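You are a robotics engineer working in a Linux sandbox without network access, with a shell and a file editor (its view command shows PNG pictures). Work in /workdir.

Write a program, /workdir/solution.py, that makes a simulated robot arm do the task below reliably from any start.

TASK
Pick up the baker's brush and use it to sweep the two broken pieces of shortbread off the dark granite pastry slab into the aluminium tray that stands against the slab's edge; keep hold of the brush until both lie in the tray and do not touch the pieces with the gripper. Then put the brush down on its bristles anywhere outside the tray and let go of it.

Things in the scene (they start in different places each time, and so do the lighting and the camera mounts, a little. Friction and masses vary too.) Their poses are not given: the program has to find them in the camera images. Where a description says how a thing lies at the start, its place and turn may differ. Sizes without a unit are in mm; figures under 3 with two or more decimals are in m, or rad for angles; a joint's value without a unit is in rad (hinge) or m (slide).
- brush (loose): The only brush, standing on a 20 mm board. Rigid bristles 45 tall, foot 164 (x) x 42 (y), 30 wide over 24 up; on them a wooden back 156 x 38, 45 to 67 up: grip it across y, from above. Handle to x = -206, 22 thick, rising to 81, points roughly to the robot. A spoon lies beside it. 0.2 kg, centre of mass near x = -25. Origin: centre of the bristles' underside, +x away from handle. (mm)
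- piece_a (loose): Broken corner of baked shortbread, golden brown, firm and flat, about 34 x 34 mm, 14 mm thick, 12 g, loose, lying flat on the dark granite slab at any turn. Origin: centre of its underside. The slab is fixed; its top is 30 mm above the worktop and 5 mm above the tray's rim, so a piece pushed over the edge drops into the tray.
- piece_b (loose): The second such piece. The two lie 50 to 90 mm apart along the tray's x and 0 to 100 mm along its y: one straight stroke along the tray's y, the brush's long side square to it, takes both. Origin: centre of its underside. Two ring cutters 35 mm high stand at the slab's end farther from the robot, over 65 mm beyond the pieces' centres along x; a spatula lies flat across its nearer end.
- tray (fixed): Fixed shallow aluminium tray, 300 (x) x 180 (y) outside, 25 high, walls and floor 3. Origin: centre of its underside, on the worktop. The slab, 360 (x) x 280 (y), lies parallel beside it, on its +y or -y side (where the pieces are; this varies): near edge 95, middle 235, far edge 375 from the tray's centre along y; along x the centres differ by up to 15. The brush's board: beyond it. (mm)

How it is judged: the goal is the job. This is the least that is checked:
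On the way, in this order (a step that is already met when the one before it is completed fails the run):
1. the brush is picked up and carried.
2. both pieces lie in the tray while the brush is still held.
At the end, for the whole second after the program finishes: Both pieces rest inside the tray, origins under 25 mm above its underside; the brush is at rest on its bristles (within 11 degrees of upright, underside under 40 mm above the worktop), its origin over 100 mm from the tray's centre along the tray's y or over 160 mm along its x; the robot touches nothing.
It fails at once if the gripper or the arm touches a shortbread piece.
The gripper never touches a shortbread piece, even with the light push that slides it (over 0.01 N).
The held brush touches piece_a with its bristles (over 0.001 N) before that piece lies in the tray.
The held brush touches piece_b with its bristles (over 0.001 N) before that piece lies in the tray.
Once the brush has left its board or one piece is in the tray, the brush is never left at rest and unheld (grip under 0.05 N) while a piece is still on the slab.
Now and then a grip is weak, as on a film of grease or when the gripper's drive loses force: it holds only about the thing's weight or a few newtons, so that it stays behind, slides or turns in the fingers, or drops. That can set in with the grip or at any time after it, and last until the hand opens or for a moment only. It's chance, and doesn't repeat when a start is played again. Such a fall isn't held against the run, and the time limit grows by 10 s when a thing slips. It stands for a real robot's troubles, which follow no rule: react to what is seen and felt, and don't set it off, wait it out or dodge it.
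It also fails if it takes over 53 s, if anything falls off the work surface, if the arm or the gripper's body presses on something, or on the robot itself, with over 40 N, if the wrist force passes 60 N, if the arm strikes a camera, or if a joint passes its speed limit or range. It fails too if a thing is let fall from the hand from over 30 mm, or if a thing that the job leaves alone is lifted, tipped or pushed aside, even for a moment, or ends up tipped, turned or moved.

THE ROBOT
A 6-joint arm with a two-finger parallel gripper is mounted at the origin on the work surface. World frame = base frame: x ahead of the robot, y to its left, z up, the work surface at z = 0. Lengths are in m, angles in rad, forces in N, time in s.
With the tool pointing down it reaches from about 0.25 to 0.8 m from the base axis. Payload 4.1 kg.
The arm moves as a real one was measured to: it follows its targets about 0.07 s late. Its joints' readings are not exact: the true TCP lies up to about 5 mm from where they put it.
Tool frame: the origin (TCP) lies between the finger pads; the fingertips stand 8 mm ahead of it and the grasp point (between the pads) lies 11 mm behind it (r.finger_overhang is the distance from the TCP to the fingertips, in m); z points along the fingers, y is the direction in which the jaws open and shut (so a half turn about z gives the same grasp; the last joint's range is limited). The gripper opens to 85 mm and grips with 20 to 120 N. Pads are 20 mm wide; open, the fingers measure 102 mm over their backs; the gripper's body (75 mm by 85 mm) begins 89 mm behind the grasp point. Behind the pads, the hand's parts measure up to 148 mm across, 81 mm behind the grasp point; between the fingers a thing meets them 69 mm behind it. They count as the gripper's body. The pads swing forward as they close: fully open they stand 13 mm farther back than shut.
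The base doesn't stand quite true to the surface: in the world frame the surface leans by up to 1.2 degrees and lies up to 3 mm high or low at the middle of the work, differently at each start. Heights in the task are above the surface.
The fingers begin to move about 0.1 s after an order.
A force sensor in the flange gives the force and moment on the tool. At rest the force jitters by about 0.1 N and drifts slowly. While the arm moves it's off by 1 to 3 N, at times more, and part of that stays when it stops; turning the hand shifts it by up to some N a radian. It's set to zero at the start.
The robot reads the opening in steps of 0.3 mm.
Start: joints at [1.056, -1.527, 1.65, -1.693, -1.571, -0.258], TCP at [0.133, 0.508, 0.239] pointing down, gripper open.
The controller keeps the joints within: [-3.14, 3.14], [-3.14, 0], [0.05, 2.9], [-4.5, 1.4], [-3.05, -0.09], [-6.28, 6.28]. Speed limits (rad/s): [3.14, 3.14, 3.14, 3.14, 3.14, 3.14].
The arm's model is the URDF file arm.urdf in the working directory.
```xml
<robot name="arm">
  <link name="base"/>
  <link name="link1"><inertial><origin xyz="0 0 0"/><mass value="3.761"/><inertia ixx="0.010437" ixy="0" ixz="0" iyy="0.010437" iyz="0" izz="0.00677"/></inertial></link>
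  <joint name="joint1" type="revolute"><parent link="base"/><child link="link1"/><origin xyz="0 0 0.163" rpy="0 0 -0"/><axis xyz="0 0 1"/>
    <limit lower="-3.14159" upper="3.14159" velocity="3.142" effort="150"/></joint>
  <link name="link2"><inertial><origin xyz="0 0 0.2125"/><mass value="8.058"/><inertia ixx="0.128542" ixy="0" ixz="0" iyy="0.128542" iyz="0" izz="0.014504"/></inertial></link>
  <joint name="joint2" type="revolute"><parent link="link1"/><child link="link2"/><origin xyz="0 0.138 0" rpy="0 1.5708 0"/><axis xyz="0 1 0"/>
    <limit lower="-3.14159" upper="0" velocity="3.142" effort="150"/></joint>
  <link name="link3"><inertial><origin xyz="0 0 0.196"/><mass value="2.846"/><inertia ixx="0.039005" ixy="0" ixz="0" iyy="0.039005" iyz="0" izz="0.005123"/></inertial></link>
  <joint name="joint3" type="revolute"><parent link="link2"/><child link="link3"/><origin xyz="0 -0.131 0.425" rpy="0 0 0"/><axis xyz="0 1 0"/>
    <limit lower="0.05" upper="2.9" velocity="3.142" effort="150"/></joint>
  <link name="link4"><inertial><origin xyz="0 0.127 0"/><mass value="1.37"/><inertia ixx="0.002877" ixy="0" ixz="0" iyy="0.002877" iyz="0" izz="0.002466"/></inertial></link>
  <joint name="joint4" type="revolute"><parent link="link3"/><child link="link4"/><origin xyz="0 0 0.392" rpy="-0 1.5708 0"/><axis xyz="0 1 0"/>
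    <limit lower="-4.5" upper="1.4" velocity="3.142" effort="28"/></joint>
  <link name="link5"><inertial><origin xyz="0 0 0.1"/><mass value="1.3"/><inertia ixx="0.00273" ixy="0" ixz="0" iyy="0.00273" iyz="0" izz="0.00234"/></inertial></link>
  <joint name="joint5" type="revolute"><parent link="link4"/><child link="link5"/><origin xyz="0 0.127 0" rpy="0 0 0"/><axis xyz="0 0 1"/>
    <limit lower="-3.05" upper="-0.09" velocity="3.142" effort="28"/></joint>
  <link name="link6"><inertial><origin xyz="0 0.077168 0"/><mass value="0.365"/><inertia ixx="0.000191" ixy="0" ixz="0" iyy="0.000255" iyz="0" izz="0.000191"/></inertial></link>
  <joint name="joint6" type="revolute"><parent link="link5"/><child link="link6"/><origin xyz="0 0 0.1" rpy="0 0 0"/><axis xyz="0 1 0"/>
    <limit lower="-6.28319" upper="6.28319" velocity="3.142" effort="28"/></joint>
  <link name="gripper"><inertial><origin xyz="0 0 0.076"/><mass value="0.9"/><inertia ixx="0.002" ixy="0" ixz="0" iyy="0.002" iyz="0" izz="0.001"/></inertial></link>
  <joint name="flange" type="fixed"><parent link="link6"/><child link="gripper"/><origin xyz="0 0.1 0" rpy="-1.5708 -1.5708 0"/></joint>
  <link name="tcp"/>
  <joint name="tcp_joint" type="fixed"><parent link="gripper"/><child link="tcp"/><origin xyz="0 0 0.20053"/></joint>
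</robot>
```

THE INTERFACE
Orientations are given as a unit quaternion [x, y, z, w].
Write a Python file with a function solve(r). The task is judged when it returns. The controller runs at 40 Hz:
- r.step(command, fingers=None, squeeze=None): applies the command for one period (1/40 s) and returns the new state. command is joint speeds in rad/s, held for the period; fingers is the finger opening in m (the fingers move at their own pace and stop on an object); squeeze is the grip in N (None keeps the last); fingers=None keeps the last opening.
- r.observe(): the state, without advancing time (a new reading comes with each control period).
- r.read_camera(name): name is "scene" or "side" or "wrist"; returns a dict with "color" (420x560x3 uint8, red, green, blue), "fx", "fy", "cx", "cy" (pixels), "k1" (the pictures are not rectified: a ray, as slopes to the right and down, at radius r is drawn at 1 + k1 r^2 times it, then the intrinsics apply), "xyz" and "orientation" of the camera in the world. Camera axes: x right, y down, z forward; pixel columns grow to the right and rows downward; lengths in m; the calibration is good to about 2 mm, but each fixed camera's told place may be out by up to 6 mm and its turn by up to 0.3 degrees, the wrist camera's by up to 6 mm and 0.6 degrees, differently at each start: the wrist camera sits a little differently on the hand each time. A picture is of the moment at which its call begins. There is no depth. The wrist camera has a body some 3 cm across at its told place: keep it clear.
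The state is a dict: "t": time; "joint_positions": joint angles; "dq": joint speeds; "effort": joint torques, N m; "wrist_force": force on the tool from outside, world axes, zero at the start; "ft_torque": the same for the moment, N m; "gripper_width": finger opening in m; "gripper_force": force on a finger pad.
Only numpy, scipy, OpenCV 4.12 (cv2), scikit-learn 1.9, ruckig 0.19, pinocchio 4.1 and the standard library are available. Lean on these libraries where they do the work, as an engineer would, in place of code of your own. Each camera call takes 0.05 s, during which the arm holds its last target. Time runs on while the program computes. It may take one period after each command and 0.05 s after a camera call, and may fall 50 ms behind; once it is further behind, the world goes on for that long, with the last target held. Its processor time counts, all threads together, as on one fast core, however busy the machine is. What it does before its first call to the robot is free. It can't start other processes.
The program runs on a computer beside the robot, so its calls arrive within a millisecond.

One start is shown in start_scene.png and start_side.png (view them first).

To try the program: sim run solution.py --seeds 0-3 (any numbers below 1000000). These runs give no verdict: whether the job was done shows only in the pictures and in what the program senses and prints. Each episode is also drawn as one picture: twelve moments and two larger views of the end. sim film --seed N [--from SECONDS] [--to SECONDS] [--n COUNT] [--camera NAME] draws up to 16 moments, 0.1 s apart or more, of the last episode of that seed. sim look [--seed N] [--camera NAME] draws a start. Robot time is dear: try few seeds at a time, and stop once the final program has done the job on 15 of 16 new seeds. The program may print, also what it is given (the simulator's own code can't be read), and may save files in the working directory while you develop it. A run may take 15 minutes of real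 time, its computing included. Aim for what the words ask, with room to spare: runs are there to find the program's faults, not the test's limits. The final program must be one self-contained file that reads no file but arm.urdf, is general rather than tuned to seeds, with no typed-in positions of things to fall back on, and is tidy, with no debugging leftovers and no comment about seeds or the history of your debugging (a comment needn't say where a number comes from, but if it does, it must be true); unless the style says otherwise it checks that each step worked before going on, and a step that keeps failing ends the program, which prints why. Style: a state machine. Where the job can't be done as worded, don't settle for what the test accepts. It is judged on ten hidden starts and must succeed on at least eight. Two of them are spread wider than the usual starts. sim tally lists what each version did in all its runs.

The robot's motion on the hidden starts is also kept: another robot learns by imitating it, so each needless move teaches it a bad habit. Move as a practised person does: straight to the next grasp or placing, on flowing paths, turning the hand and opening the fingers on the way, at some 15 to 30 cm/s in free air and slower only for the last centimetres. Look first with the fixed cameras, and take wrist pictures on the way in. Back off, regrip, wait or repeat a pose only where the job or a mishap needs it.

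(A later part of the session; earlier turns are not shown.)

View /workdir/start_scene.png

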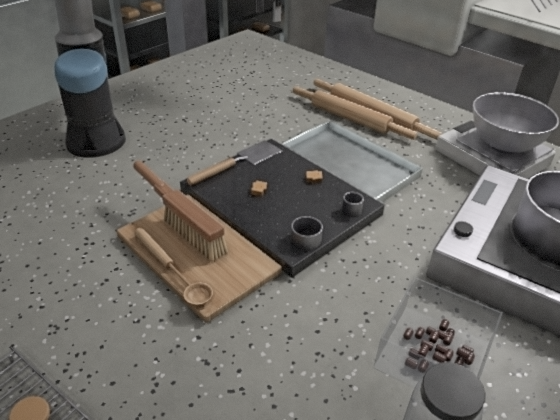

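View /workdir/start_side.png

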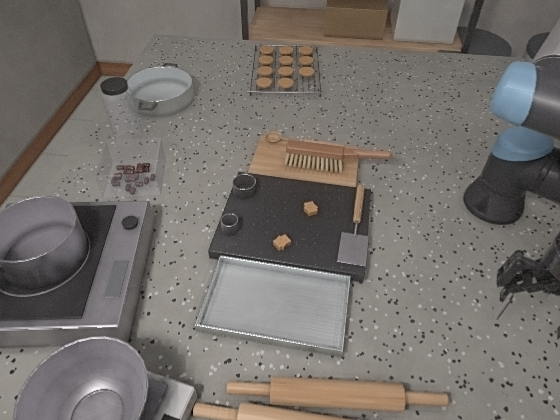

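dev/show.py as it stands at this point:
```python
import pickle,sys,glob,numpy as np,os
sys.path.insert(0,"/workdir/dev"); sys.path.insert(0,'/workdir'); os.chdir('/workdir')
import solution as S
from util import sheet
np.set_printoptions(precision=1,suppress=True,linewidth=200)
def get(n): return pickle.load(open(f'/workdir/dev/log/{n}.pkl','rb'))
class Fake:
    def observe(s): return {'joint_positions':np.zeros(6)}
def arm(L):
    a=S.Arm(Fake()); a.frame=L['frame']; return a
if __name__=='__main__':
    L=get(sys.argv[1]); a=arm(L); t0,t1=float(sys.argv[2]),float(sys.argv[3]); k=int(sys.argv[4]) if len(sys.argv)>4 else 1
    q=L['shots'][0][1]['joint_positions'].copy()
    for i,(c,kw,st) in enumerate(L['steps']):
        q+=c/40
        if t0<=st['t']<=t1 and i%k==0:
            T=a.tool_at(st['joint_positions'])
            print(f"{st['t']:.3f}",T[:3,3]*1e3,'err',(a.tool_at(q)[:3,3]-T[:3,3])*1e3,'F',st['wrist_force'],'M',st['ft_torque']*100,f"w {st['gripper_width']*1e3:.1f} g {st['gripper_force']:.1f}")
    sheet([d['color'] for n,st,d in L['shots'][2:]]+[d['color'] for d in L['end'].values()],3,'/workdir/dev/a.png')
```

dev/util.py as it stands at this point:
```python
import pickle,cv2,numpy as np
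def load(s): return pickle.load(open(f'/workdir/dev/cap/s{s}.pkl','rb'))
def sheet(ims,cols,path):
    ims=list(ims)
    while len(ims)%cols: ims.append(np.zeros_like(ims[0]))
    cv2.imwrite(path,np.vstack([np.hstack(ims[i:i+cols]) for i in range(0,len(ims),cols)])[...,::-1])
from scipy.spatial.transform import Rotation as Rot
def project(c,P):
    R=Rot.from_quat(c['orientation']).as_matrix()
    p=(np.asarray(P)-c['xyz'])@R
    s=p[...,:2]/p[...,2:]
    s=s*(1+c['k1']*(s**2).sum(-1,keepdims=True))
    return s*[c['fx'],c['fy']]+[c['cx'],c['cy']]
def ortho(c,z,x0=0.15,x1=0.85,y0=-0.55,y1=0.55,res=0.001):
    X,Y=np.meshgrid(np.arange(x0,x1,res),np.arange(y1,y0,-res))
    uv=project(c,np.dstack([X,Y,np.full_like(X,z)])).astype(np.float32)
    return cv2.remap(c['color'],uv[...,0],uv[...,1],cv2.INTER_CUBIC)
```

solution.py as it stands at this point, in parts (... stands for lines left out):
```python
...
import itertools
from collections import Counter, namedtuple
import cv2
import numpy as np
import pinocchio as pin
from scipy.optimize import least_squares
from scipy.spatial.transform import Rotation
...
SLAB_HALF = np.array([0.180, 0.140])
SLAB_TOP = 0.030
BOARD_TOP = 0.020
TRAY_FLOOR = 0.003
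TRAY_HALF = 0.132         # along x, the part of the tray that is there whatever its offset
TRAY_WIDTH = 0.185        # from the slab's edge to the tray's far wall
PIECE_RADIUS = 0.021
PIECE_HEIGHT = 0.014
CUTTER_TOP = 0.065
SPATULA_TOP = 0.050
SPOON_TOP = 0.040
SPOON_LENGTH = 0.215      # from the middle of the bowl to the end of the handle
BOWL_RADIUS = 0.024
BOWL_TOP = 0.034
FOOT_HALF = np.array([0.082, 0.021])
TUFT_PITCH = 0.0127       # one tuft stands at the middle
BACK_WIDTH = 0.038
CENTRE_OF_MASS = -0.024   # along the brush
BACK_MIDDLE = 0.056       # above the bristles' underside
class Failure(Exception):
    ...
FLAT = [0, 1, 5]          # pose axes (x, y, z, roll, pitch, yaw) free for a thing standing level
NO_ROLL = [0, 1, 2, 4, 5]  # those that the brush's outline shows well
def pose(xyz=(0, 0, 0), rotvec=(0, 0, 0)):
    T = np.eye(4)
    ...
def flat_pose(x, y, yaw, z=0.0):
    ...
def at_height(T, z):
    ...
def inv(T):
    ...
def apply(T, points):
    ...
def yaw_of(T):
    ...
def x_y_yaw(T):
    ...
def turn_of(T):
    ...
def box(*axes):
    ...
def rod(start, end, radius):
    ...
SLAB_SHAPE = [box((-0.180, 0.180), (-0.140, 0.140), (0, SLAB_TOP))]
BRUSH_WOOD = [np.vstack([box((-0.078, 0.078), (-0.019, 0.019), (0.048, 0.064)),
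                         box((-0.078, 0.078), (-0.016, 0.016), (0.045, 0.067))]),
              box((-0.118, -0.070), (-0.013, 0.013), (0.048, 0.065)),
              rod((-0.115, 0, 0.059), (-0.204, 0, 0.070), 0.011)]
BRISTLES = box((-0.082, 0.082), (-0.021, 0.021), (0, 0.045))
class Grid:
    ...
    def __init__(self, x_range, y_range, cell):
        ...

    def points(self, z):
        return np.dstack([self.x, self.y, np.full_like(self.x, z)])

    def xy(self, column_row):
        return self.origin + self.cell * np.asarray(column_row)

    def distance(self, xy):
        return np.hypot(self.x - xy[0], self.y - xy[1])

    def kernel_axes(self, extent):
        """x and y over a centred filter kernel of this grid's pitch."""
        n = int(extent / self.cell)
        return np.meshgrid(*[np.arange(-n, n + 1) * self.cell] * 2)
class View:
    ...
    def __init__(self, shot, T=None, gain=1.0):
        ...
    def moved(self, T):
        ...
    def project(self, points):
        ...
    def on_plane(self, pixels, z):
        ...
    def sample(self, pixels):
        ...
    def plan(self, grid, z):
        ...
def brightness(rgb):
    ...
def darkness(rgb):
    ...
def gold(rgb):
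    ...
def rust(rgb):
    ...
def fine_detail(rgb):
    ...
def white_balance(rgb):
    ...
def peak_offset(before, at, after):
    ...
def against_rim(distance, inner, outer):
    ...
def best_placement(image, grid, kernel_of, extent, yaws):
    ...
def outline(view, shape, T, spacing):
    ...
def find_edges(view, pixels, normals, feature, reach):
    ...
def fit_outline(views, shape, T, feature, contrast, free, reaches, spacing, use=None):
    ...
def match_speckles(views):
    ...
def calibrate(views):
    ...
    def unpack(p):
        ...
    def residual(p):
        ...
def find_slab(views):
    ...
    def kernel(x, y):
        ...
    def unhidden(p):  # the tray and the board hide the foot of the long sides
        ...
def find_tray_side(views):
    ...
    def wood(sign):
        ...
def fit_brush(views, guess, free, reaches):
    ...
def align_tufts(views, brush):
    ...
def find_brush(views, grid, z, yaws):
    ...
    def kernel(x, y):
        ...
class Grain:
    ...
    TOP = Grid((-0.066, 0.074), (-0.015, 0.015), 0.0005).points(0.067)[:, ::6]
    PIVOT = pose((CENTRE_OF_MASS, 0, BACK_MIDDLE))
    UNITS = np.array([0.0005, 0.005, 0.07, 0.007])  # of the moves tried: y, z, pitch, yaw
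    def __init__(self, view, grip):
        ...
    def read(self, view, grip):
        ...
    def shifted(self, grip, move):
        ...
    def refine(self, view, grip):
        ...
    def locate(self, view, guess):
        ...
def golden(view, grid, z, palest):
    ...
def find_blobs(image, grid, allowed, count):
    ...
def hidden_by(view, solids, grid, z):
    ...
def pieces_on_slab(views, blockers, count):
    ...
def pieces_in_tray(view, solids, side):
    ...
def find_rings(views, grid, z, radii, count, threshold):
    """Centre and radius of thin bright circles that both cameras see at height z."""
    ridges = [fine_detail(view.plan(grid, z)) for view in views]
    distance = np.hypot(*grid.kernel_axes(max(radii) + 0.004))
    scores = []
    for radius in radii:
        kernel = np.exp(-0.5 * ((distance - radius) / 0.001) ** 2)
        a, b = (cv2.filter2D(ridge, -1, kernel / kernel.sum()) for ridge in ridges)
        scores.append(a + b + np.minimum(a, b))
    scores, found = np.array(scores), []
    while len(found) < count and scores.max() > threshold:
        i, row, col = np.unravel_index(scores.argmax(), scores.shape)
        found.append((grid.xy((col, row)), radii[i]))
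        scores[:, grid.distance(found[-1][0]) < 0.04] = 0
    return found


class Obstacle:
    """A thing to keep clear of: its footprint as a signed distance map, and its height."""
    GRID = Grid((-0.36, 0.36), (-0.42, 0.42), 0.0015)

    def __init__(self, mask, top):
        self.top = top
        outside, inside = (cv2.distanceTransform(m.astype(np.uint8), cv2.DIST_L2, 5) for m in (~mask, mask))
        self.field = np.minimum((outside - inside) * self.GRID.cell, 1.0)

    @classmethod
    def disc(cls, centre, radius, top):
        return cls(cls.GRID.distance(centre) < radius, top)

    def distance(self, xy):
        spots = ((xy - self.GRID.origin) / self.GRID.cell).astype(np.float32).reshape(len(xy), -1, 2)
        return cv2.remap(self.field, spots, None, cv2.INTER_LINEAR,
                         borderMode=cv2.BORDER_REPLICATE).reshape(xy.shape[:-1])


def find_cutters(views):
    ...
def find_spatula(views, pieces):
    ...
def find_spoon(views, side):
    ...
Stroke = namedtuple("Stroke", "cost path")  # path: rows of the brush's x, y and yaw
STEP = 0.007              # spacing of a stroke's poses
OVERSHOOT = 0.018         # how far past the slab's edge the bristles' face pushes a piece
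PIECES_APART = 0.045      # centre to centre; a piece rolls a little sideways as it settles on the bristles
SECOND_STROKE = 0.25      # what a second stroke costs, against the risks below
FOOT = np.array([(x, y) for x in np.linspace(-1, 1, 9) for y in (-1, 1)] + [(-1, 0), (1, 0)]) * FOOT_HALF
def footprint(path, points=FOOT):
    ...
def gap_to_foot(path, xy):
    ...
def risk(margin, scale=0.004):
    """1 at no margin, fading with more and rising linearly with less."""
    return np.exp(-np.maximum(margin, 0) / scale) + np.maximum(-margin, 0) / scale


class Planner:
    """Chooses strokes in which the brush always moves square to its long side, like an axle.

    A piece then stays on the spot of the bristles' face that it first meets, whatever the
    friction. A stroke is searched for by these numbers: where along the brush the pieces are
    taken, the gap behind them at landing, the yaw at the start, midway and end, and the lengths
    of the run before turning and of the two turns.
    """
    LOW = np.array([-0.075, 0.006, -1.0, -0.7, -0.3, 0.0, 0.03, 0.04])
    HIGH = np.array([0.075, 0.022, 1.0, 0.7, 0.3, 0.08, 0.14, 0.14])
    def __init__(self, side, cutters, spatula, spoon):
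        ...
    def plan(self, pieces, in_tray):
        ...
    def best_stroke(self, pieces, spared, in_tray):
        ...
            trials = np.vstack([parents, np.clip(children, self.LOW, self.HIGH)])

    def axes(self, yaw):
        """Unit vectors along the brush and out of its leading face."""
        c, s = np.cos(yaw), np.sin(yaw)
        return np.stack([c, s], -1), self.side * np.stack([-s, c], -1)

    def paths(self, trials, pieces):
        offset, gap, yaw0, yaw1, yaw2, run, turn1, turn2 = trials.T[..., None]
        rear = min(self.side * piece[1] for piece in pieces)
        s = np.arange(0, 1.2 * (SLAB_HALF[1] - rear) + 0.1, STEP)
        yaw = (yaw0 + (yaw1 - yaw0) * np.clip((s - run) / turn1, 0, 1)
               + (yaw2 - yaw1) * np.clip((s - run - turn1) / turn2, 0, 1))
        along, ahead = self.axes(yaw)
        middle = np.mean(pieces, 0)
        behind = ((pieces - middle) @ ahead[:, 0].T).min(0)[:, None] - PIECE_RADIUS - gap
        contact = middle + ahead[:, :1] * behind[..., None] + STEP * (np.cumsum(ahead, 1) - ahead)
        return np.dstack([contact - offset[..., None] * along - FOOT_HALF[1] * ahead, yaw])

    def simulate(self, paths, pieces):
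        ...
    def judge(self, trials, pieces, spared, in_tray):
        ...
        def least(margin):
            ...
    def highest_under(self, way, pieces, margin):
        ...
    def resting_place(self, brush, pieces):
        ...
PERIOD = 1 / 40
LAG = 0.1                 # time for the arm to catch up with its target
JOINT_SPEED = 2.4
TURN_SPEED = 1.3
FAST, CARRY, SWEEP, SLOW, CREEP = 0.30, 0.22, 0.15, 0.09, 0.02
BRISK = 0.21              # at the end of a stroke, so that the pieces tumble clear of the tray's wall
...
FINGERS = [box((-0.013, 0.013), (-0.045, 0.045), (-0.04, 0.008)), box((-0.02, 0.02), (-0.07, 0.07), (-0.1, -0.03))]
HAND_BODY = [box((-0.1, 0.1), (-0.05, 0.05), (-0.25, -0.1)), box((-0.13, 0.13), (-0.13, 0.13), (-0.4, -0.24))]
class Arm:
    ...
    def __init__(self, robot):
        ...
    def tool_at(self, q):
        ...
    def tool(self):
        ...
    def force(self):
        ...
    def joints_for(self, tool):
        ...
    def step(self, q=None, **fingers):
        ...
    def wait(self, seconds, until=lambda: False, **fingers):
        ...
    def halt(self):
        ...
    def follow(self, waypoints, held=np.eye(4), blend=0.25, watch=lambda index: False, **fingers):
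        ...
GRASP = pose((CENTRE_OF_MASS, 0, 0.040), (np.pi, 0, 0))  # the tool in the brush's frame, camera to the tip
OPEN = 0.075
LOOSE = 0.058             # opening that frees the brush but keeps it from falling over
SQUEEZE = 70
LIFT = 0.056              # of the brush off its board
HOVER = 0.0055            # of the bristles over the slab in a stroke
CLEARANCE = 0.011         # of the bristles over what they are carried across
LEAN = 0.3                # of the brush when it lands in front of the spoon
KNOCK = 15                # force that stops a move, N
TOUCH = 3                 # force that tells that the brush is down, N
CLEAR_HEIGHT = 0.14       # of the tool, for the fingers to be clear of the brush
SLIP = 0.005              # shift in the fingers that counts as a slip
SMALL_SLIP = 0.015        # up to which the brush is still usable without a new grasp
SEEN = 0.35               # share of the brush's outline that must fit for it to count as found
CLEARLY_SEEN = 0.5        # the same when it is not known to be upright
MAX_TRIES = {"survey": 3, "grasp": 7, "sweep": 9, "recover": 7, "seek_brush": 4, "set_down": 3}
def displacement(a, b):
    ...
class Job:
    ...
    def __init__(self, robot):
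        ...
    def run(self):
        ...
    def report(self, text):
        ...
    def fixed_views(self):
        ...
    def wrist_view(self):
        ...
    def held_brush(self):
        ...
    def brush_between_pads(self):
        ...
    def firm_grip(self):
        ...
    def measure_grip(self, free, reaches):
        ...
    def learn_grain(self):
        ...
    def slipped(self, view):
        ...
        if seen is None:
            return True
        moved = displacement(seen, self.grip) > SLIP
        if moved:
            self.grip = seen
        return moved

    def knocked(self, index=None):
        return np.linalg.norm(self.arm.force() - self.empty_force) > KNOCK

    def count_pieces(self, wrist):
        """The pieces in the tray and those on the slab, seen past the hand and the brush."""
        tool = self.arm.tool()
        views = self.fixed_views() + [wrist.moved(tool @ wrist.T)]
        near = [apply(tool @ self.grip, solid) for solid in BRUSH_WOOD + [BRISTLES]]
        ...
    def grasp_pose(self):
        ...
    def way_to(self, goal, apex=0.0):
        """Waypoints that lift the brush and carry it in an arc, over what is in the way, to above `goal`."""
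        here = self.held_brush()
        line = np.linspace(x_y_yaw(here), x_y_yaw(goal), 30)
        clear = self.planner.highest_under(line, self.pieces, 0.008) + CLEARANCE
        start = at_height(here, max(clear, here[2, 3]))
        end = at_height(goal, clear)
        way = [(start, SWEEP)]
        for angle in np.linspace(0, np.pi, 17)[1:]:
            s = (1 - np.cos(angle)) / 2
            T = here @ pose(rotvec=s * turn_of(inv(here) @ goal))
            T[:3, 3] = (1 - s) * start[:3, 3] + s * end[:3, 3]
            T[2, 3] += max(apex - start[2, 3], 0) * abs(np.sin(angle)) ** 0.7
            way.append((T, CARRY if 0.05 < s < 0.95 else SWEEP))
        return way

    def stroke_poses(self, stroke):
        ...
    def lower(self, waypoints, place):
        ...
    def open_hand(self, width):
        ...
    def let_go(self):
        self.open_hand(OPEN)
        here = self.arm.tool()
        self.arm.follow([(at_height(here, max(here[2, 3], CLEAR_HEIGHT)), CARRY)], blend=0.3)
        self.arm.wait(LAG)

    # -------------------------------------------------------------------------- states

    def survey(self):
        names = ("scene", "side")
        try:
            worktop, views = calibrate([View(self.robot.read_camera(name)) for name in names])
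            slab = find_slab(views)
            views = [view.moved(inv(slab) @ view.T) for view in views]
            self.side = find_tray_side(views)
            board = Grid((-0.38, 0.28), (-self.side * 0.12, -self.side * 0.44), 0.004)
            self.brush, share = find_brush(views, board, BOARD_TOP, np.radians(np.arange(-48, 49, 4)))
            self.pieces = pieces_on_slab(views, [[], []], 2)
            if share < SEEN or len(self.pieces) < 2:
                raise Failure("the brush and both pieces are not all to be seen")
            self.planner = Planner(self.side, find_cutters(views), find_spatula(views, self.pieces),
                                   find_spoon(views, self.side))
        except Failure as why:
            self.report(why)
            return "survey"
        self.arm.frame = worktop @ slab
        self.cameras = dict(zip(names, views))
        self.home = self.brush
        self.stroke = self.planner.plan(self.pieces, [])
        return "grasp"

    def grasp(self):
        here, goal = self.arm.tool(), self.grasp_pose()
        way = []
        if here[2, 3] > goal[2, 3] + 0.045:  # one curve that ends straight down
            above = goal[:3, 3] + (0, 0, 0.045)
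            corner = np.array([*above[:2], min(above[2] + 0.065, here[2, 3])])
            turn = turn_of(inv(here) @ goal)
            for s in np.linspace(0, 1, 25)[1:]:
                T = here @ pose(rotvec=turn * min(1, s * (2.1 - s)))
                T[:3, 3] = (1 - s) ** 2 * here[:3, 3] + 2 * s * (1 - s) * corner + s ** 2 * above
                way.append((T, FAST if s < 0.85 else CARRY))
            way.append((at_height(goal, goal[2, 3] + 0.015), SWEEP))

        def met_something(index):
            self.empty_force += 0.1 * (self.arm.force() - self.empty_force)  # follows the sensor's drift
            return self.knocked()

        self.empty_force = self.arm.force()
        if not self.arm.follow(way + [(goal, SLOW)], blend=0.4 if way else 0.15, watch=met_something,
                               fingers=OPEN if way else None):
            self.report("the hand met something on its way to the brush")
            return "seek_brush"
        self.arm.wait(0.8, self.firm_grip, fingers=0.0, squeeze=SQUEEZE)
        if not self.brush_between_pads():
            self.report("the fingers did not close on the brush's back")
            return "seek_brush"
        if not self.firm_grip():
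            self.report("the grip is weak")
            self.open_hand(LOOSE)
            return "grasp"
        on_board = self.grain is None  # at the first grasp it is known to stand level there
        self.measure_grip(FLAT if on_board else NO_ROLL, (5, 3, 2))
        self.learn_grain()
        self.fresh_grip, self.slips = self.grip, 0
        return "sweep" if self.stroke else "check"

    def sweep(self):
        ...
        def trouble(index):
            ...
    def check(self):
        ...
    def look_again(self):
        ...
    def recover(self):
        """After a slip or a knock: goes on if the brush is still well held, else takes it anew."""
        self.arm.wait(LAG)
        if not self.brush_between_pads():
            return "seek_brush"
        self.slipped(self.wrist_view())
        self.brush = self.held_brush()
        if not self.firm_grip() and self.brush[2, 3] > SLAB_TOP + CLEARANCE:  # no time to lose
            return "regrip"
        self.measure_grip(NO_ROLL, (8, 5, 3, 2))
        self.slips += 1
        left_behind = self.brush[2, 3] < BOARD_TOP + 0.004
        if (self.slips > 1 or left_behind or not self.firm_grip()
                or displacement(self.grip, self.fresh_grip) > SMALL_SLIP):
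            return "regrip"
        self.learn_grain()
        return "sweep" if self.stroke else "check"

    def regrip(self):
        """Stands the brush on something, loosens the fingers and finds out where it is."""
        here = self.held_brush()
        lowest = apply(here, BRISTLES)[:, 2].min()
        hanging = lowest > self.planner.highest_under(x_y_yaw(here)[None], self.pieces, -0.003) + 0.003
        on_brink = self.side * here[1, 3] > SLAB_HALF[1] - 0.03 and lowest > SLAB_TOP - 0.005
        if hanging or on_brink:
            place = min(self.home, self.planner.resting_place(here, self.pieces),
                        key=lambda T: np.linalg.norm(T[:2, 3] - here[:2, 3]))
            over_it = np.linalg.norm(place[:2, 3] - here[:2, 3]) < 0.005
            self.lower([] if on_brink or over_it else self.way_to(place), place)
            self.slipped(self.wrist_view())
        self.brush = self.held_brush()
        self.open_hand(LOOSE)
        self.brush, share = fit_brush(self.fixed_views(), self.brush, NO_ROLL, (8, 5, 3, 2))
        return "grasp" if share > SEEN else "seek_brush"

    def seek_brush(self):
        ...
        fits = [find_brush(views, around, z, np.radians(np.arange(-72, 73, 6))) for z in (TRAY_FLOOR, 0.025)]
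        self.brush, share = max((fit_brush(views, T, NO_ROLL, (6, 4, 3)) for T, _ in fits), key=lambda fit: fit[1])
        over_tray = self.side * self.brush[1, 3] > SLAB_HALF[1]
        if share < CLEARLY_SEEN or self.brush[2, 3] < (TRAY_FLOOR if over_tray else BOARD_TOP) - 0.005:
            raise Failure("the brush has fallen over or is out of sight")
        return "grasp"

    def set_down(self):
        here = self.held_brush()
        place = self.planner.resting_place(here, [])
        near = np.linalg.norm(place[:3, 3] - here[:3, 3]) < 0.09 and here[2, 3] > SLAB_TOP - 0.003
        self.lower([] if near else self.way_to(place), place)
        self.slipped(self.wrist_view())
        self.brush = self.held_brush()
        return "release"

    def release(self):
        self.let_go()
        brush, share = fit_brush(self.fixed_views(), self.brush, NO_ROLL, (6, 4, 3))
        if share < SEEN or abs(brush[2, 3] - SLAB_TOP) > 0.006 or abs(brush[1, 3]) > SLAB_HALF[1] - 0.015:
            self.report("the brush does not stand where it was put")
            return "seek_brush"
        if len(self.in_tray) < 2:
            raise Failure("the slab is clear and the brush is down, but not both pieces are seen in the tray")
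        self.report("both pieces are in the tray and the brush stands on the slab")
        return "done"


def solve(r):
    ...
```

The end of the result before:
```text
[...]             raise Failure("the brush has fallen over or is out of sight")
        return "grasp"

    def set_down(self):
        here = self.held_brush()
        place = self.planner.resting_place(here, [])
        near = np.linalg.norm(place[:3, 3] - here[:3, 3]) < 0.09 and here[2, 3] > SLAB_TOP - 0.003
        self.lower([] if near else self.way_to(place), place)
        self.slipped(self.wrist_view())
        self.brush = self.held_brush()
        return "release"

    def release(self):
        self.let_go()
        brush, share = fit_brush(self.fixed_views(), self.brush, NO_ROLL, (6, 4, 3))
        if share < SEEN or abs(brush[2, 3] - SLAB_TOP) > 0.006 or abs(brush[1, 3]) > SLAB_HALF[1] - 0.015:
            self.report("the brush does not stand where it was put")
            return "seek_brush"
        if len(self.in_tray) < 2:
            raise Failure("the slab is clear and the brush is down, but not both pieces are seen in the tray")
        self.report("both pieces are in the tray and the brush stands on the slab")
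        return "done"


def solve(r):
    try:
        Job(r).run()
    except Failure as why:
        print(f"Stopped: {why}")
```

```bash
cd /workdir; python - <<'E'
def cut(a,b,new):
    global s
    i=s.index(a); j=s.index(b,i); s=s[:i]+new+s[j:]
def rep(a,b):
    global s
    assert s.count(a)==1,a; s=s.replace(a,b)
s=open('solution.py').read()
cut("    @classmethod\n    def disc","    def distance(self, xy):\n        spots","")
rep("end = at_height(goal, clear)","end = at_height(goal, clear + FOOT_HALF[1] * abs(goal[2, 1]))  # a leaning brush reaches lower")
rep('''        if not self.brush_between_pads():
            return "seek_brush"
        self.slipped''','''        if self.arm.state["gripper_width"] < 0.75 * BACK_WIDTH:  # it has dropped out
            return "seek_brush"
        self.slipped''')
rep("self.lower([] if on_brink or over_it else self.way_to(place), place)","self.lower(self.way_to(place) if hanging and not over_it else [], place)")
rep("A piece then stays on the spot of the bristles' face that it first meets, whatever the\n    friction.","A piece then stays near the spot of the bristles' face that it first meets, whatever the\n    friction.")
rep("    def paths(self, trials, pieces):\n",'    def paths(self, trials, pieces):\n        """The brush\'s poses (stroke, step, x y yaw) for each row of numbers."""\n')
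rep("    def survey(self):\n",'    def survey(self):\n        """Finds everything with the fixed cameras and plans the first stroke."""\n')
rep("    def grasp(self):\n",'    def grasp(self):\n        """Goes to the brush, grips it and measures how it sits in the hand."""\n')
rep("    def set_down(self):\n",'    def set_down(self):\n        """Draws the brush back from the edge and stands it on the slab."""\n')
rep("    def release(self):\n",'    def release(self):\n        """Lets go, lifts the hand clear and checks that the brush stands."""\n')
rep("    def knocked(self, index=None):\n",'    def knocked(self, index=None):\n        """Whether the tool presses on something; also serves as the watch of a move."""\n')
open('solution.py','w').write(s)
E
python -m pyflakes solution.py; awk 'length>120' solution.py; sed -n 1,60p solution.py; cat > dev/t10.py <<'E'
from show import *
from util import load
from solution import *
import time
rng=np.random.default_rng(1); costs=[]
for s in range(50):
    d=load(s)
    W,vs=calibrate([View(d[n]) for n in ('scene','side')]); slab=find_slab(vs); vs=[v.moved(inv(slab)@v.T) for v in vs]
    side=find_tray_side(vs); P=pieces_on_slab(vs,[[],[]],3); assert len(P)==2,(s,P)
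    sp=find_spatula(vs,P); pl=Planner(side,find_cutters(vs),sp,find_spoon(vs,side)); assert bool(pl.spoon)==(side<0)
    prof=[(-0.1-sp.distance(np.array([[-0.1,y]]))[0])*1e3 for y in (-0.1,-0.04,0.08)]
    st=pl.plan(P,[]); clr=pl.on_slab.distance(footprint(st.path)).min()
    print(s,np.array(prof),f'cost {st.cost:.2f} clear {clr*1e3:.0f} yawmax {np.degrees(abs(st.path[:,2]).max()):.0f}',end=' | ' if s%2==0 else '\n')
    for k in range(4):
        while True:
            Q=np.column_stack([rng.uniform(-.095,.095,2),side*rng.uniform(-.115 if side>0 else -.08,.115,2)])
            if np.linalg.norm(Q[0]-Q[1])>.065 and pl.on_slab.distance(Q).min()>.035: break
        costs.append(pl.plan(list(Q),[]).cost)
print(np.percentile(costs,[50,80,90,95,98,100])*100)
E
cd dev; OMP_NUM_THREADS=1 python t10.py
```

```text
"""Sweep two pieces of shortbread off a slab into a tray with a hand brush.

The fixed cameras are first calibrated against each other on the speckled worktop. Everything
is then found and planned in the slab's frame: origin on the worktop under the slab's centre,
x along its long side and away from the robot, z up. Lengths are in m, angles in rad.
"""
import itertools
from collections import Counter, namedtuple

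import cv2
import numpy as np
import pinocchio as pin
from scipy.optimize import least_squares
from scipy.spatial.transform import Rotation

cv2.setNumThreads(1)

# Sizes; heights are above the worktop.
SLAB_HALF = np.array([0.180, 0.140])
SLAB_TOP = 0.030
BOARD_TOP = 0.020
TRAY_FLOOR = 0.003
TRAY_HALF = 0.132         # along x, the part of the tray that is there whatever its offset
TRAY_WIDTH = 0.185        # from the slab's edge to the tray's far wall
PIECE_RADIUS = 0.021
PIECE_HEIGHT = 0.014
CUTTER_TOP = 0.065
SPATULA_TOP = 0.050
SPOON_TOP = 0.040
SPOON_LENGTH = 0.215      # from the middle of the bowl to the end of the handle
BOWL_RADIUS = 0.024
BOWL_TOP = 0.034
FOOT_HALF = np.array([0.082, 0.021])
TUFT_PITCH = 0.0127       # one tuft stands at the middle
BACK_WIDTH = 0.038
CENTRE_OF_MASS = -0.024   # along the brush
BACK_MIDDLE = 0.056       # above the bristles' underside


class Failure(Exception):
    """The job cannot go on."""


# ------------------------------------------------------------------------------ geometry

FLAT = [0, 1, 5]          # pose axes (x, y, z, roll, pitch, yaw) free for a thing standing level
NO_ROLL = [0, 1, 2, 4, 5]  # those that the brush's outline shows well


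def pose(xyz=(0, 0, 0), rotvec=(0, 0, 0)):
    T = np.eye(4)
    T[:3, :3] = cv2.Rodrigues(np.array(rotvec, float))[0]
    T[:3, 3] = xyz
    return T


def flat_pose(x, y, yaw, z=0.0):
    return pose((x, y, z), (0, 0, yaw))


0 [-143.6 -142.5 -118.5] cost 0.03 clear 33 yawmax 0 | 1 [-136.5 -137.8 -118. ] cost 0.14 clear 17 yawmax 9
2 [-141. -141. -117.] cost 0.22 clear 14 yawmax 26 | 3 [-139.5 -140.5 -118.5] cost 0.39 clear 11 yawmax 38
4 [-141.1 -141.  -117. ] cost 0.56 clear 12 yawmax 33 | 5 [-138. -138. -120.] cost 0.04 clear 22 yawmax 0
6 [-144.  -144.  -121.5] cost 0.24 clear 11 yawmax 22 | 7 [-142.5 -142.9 -120. ] cost 0.03 clear 22 yawmax 0
8 [-147.  -145.5 -117. ] cost 0.22 clear 12 yawmax 10 | 9 [-139.1 -138.  -118.5] cost 0.03 clear 24 yawmax 0
10 [-144.  -143.8 -118.5] cost 0.53 clear 12 yawmax 53 | 11 [-141.  -139.5 -118.1] cost 0.08 clear 21 yawmax 8
12 [-139.5 -138.1 -115.9] cost 0.06 clear 27 yawmax 0 | 13 [-138.  -138.  -118.5] cost 0.04 clear 24 yawmax 0
14 [-138.  -139.5 -115.5] cost 0.07 clear 18 yawmax 7 | 15 [-138.  -136.5 -118.5] cost 0.28 clear 11 yawmax 36
16 [-142.5 -140.9 -117. ] cost 0.26 clear 14 yawmax 19 | 17 [-142.5 -142.5 -120. ] cost 0.06 clear 18 yawmax 0
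18 [-139.5 -138.  -120. ] cost 0.11 clear 15 yawmax 7 | 19 [-141.  -142.5 -120. ] cost 0.18 clear 13 yawmax 1
20 [-141.  -141.  -118.5] cost 0.05 clear 23 yawmax 0 | 21 [-144.  -142.5 -118.5] cost 0.13 clear 20 yawmax 21
22 [-144.  -145.5 -120. ] cost 0.16 clear 17 yawmax 18 | 23 [-144. -144. -120.] cost 0.11 clear 16 yawmax 8
24 [-144.  -142.5 -114. ] cost 0.04 clear 21 yawmax 0 | 25 [-138.  -139.5 -118.5] cost 0.03 clear 30 yawmax 0
26 [-137.9 -138.  -115.5] cost 0.08 clear 21 yawmax 7 | 27 [-141.  -141.4 -117. ] cost 0.06 clear 19 yawmax 0
28 [-142.5 -142.5 -120. ] cost 0.17 clear 15 yawmax 14 | 29 [-142.5 -142.5 -120. ] cost 0.03 clear 26 yawmax 0
30 [-138. -138. -117.] cost 0.08 clear 28 yawmax 11 | 31 [-142.5 -142.3 -118.5] cost 0.15 clear 15 yawmax 5
32 [-141.  -141.  -118.5] cost 0.05 clear 24 yawmax 0 | 33 [-144.  -144.  -121.5] cost 0.03 clear 32 yawmax 0
34 [-147.  -145.5 -119.5] cost 0.16 clear 16 yawmax 4 | 35 [-141. -141. -120.] cost 0.26 clear 13 yawmax 4
36 [-141.  -141.4 -118.5] cost 0.03 clear 24 yawmax 0 | 37 [-145.5 -145.5 -117. ] cost 0.03 clear 32 yawmax 0
38 [-141.  -139.5 -117. ] cost 0.20 clear 13 yawmax 6 | 39 [-142.5 -142.5 -120. ] cost 0.42 clear 11 yawmax 5
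40 [-142.6 -143.5 -120. ] cost 0.03 clear 22 yawmax 0 | 41 [-141.  -142.5 -120.7] cost 0.08 clear 18 yawmax 2
42 [-139.5 -139.5 -121.5] cost 0.29 clear 12 yawmax 15 | 43 [-138.8 -139.5 -118.7] cost 0.04 clear 28 yawmax 0
44 [-144.  -142.5 -117. ] cost 0.47 clear 29 yawmax 51 | 45 [-145.5 -145.6 -121.3] cost 0.04 clear 31 yawmax 0
46 [-144. -144. -120.] cost 0.08 clear 23 yawmax 6 | 47 [-143.5 -144.  -121.5] cost 0.11 clear 23 yawmax 12
48 [-143.6 -142.5 -117. ] cost 0.08 clear 16 yawmax 0 | 49 [-139.5 -139.5 -118.5] cost 0.13 clear 16 yawmax 11
[ 8.8 22.7 32.5 42.  45.2 89.4]
```

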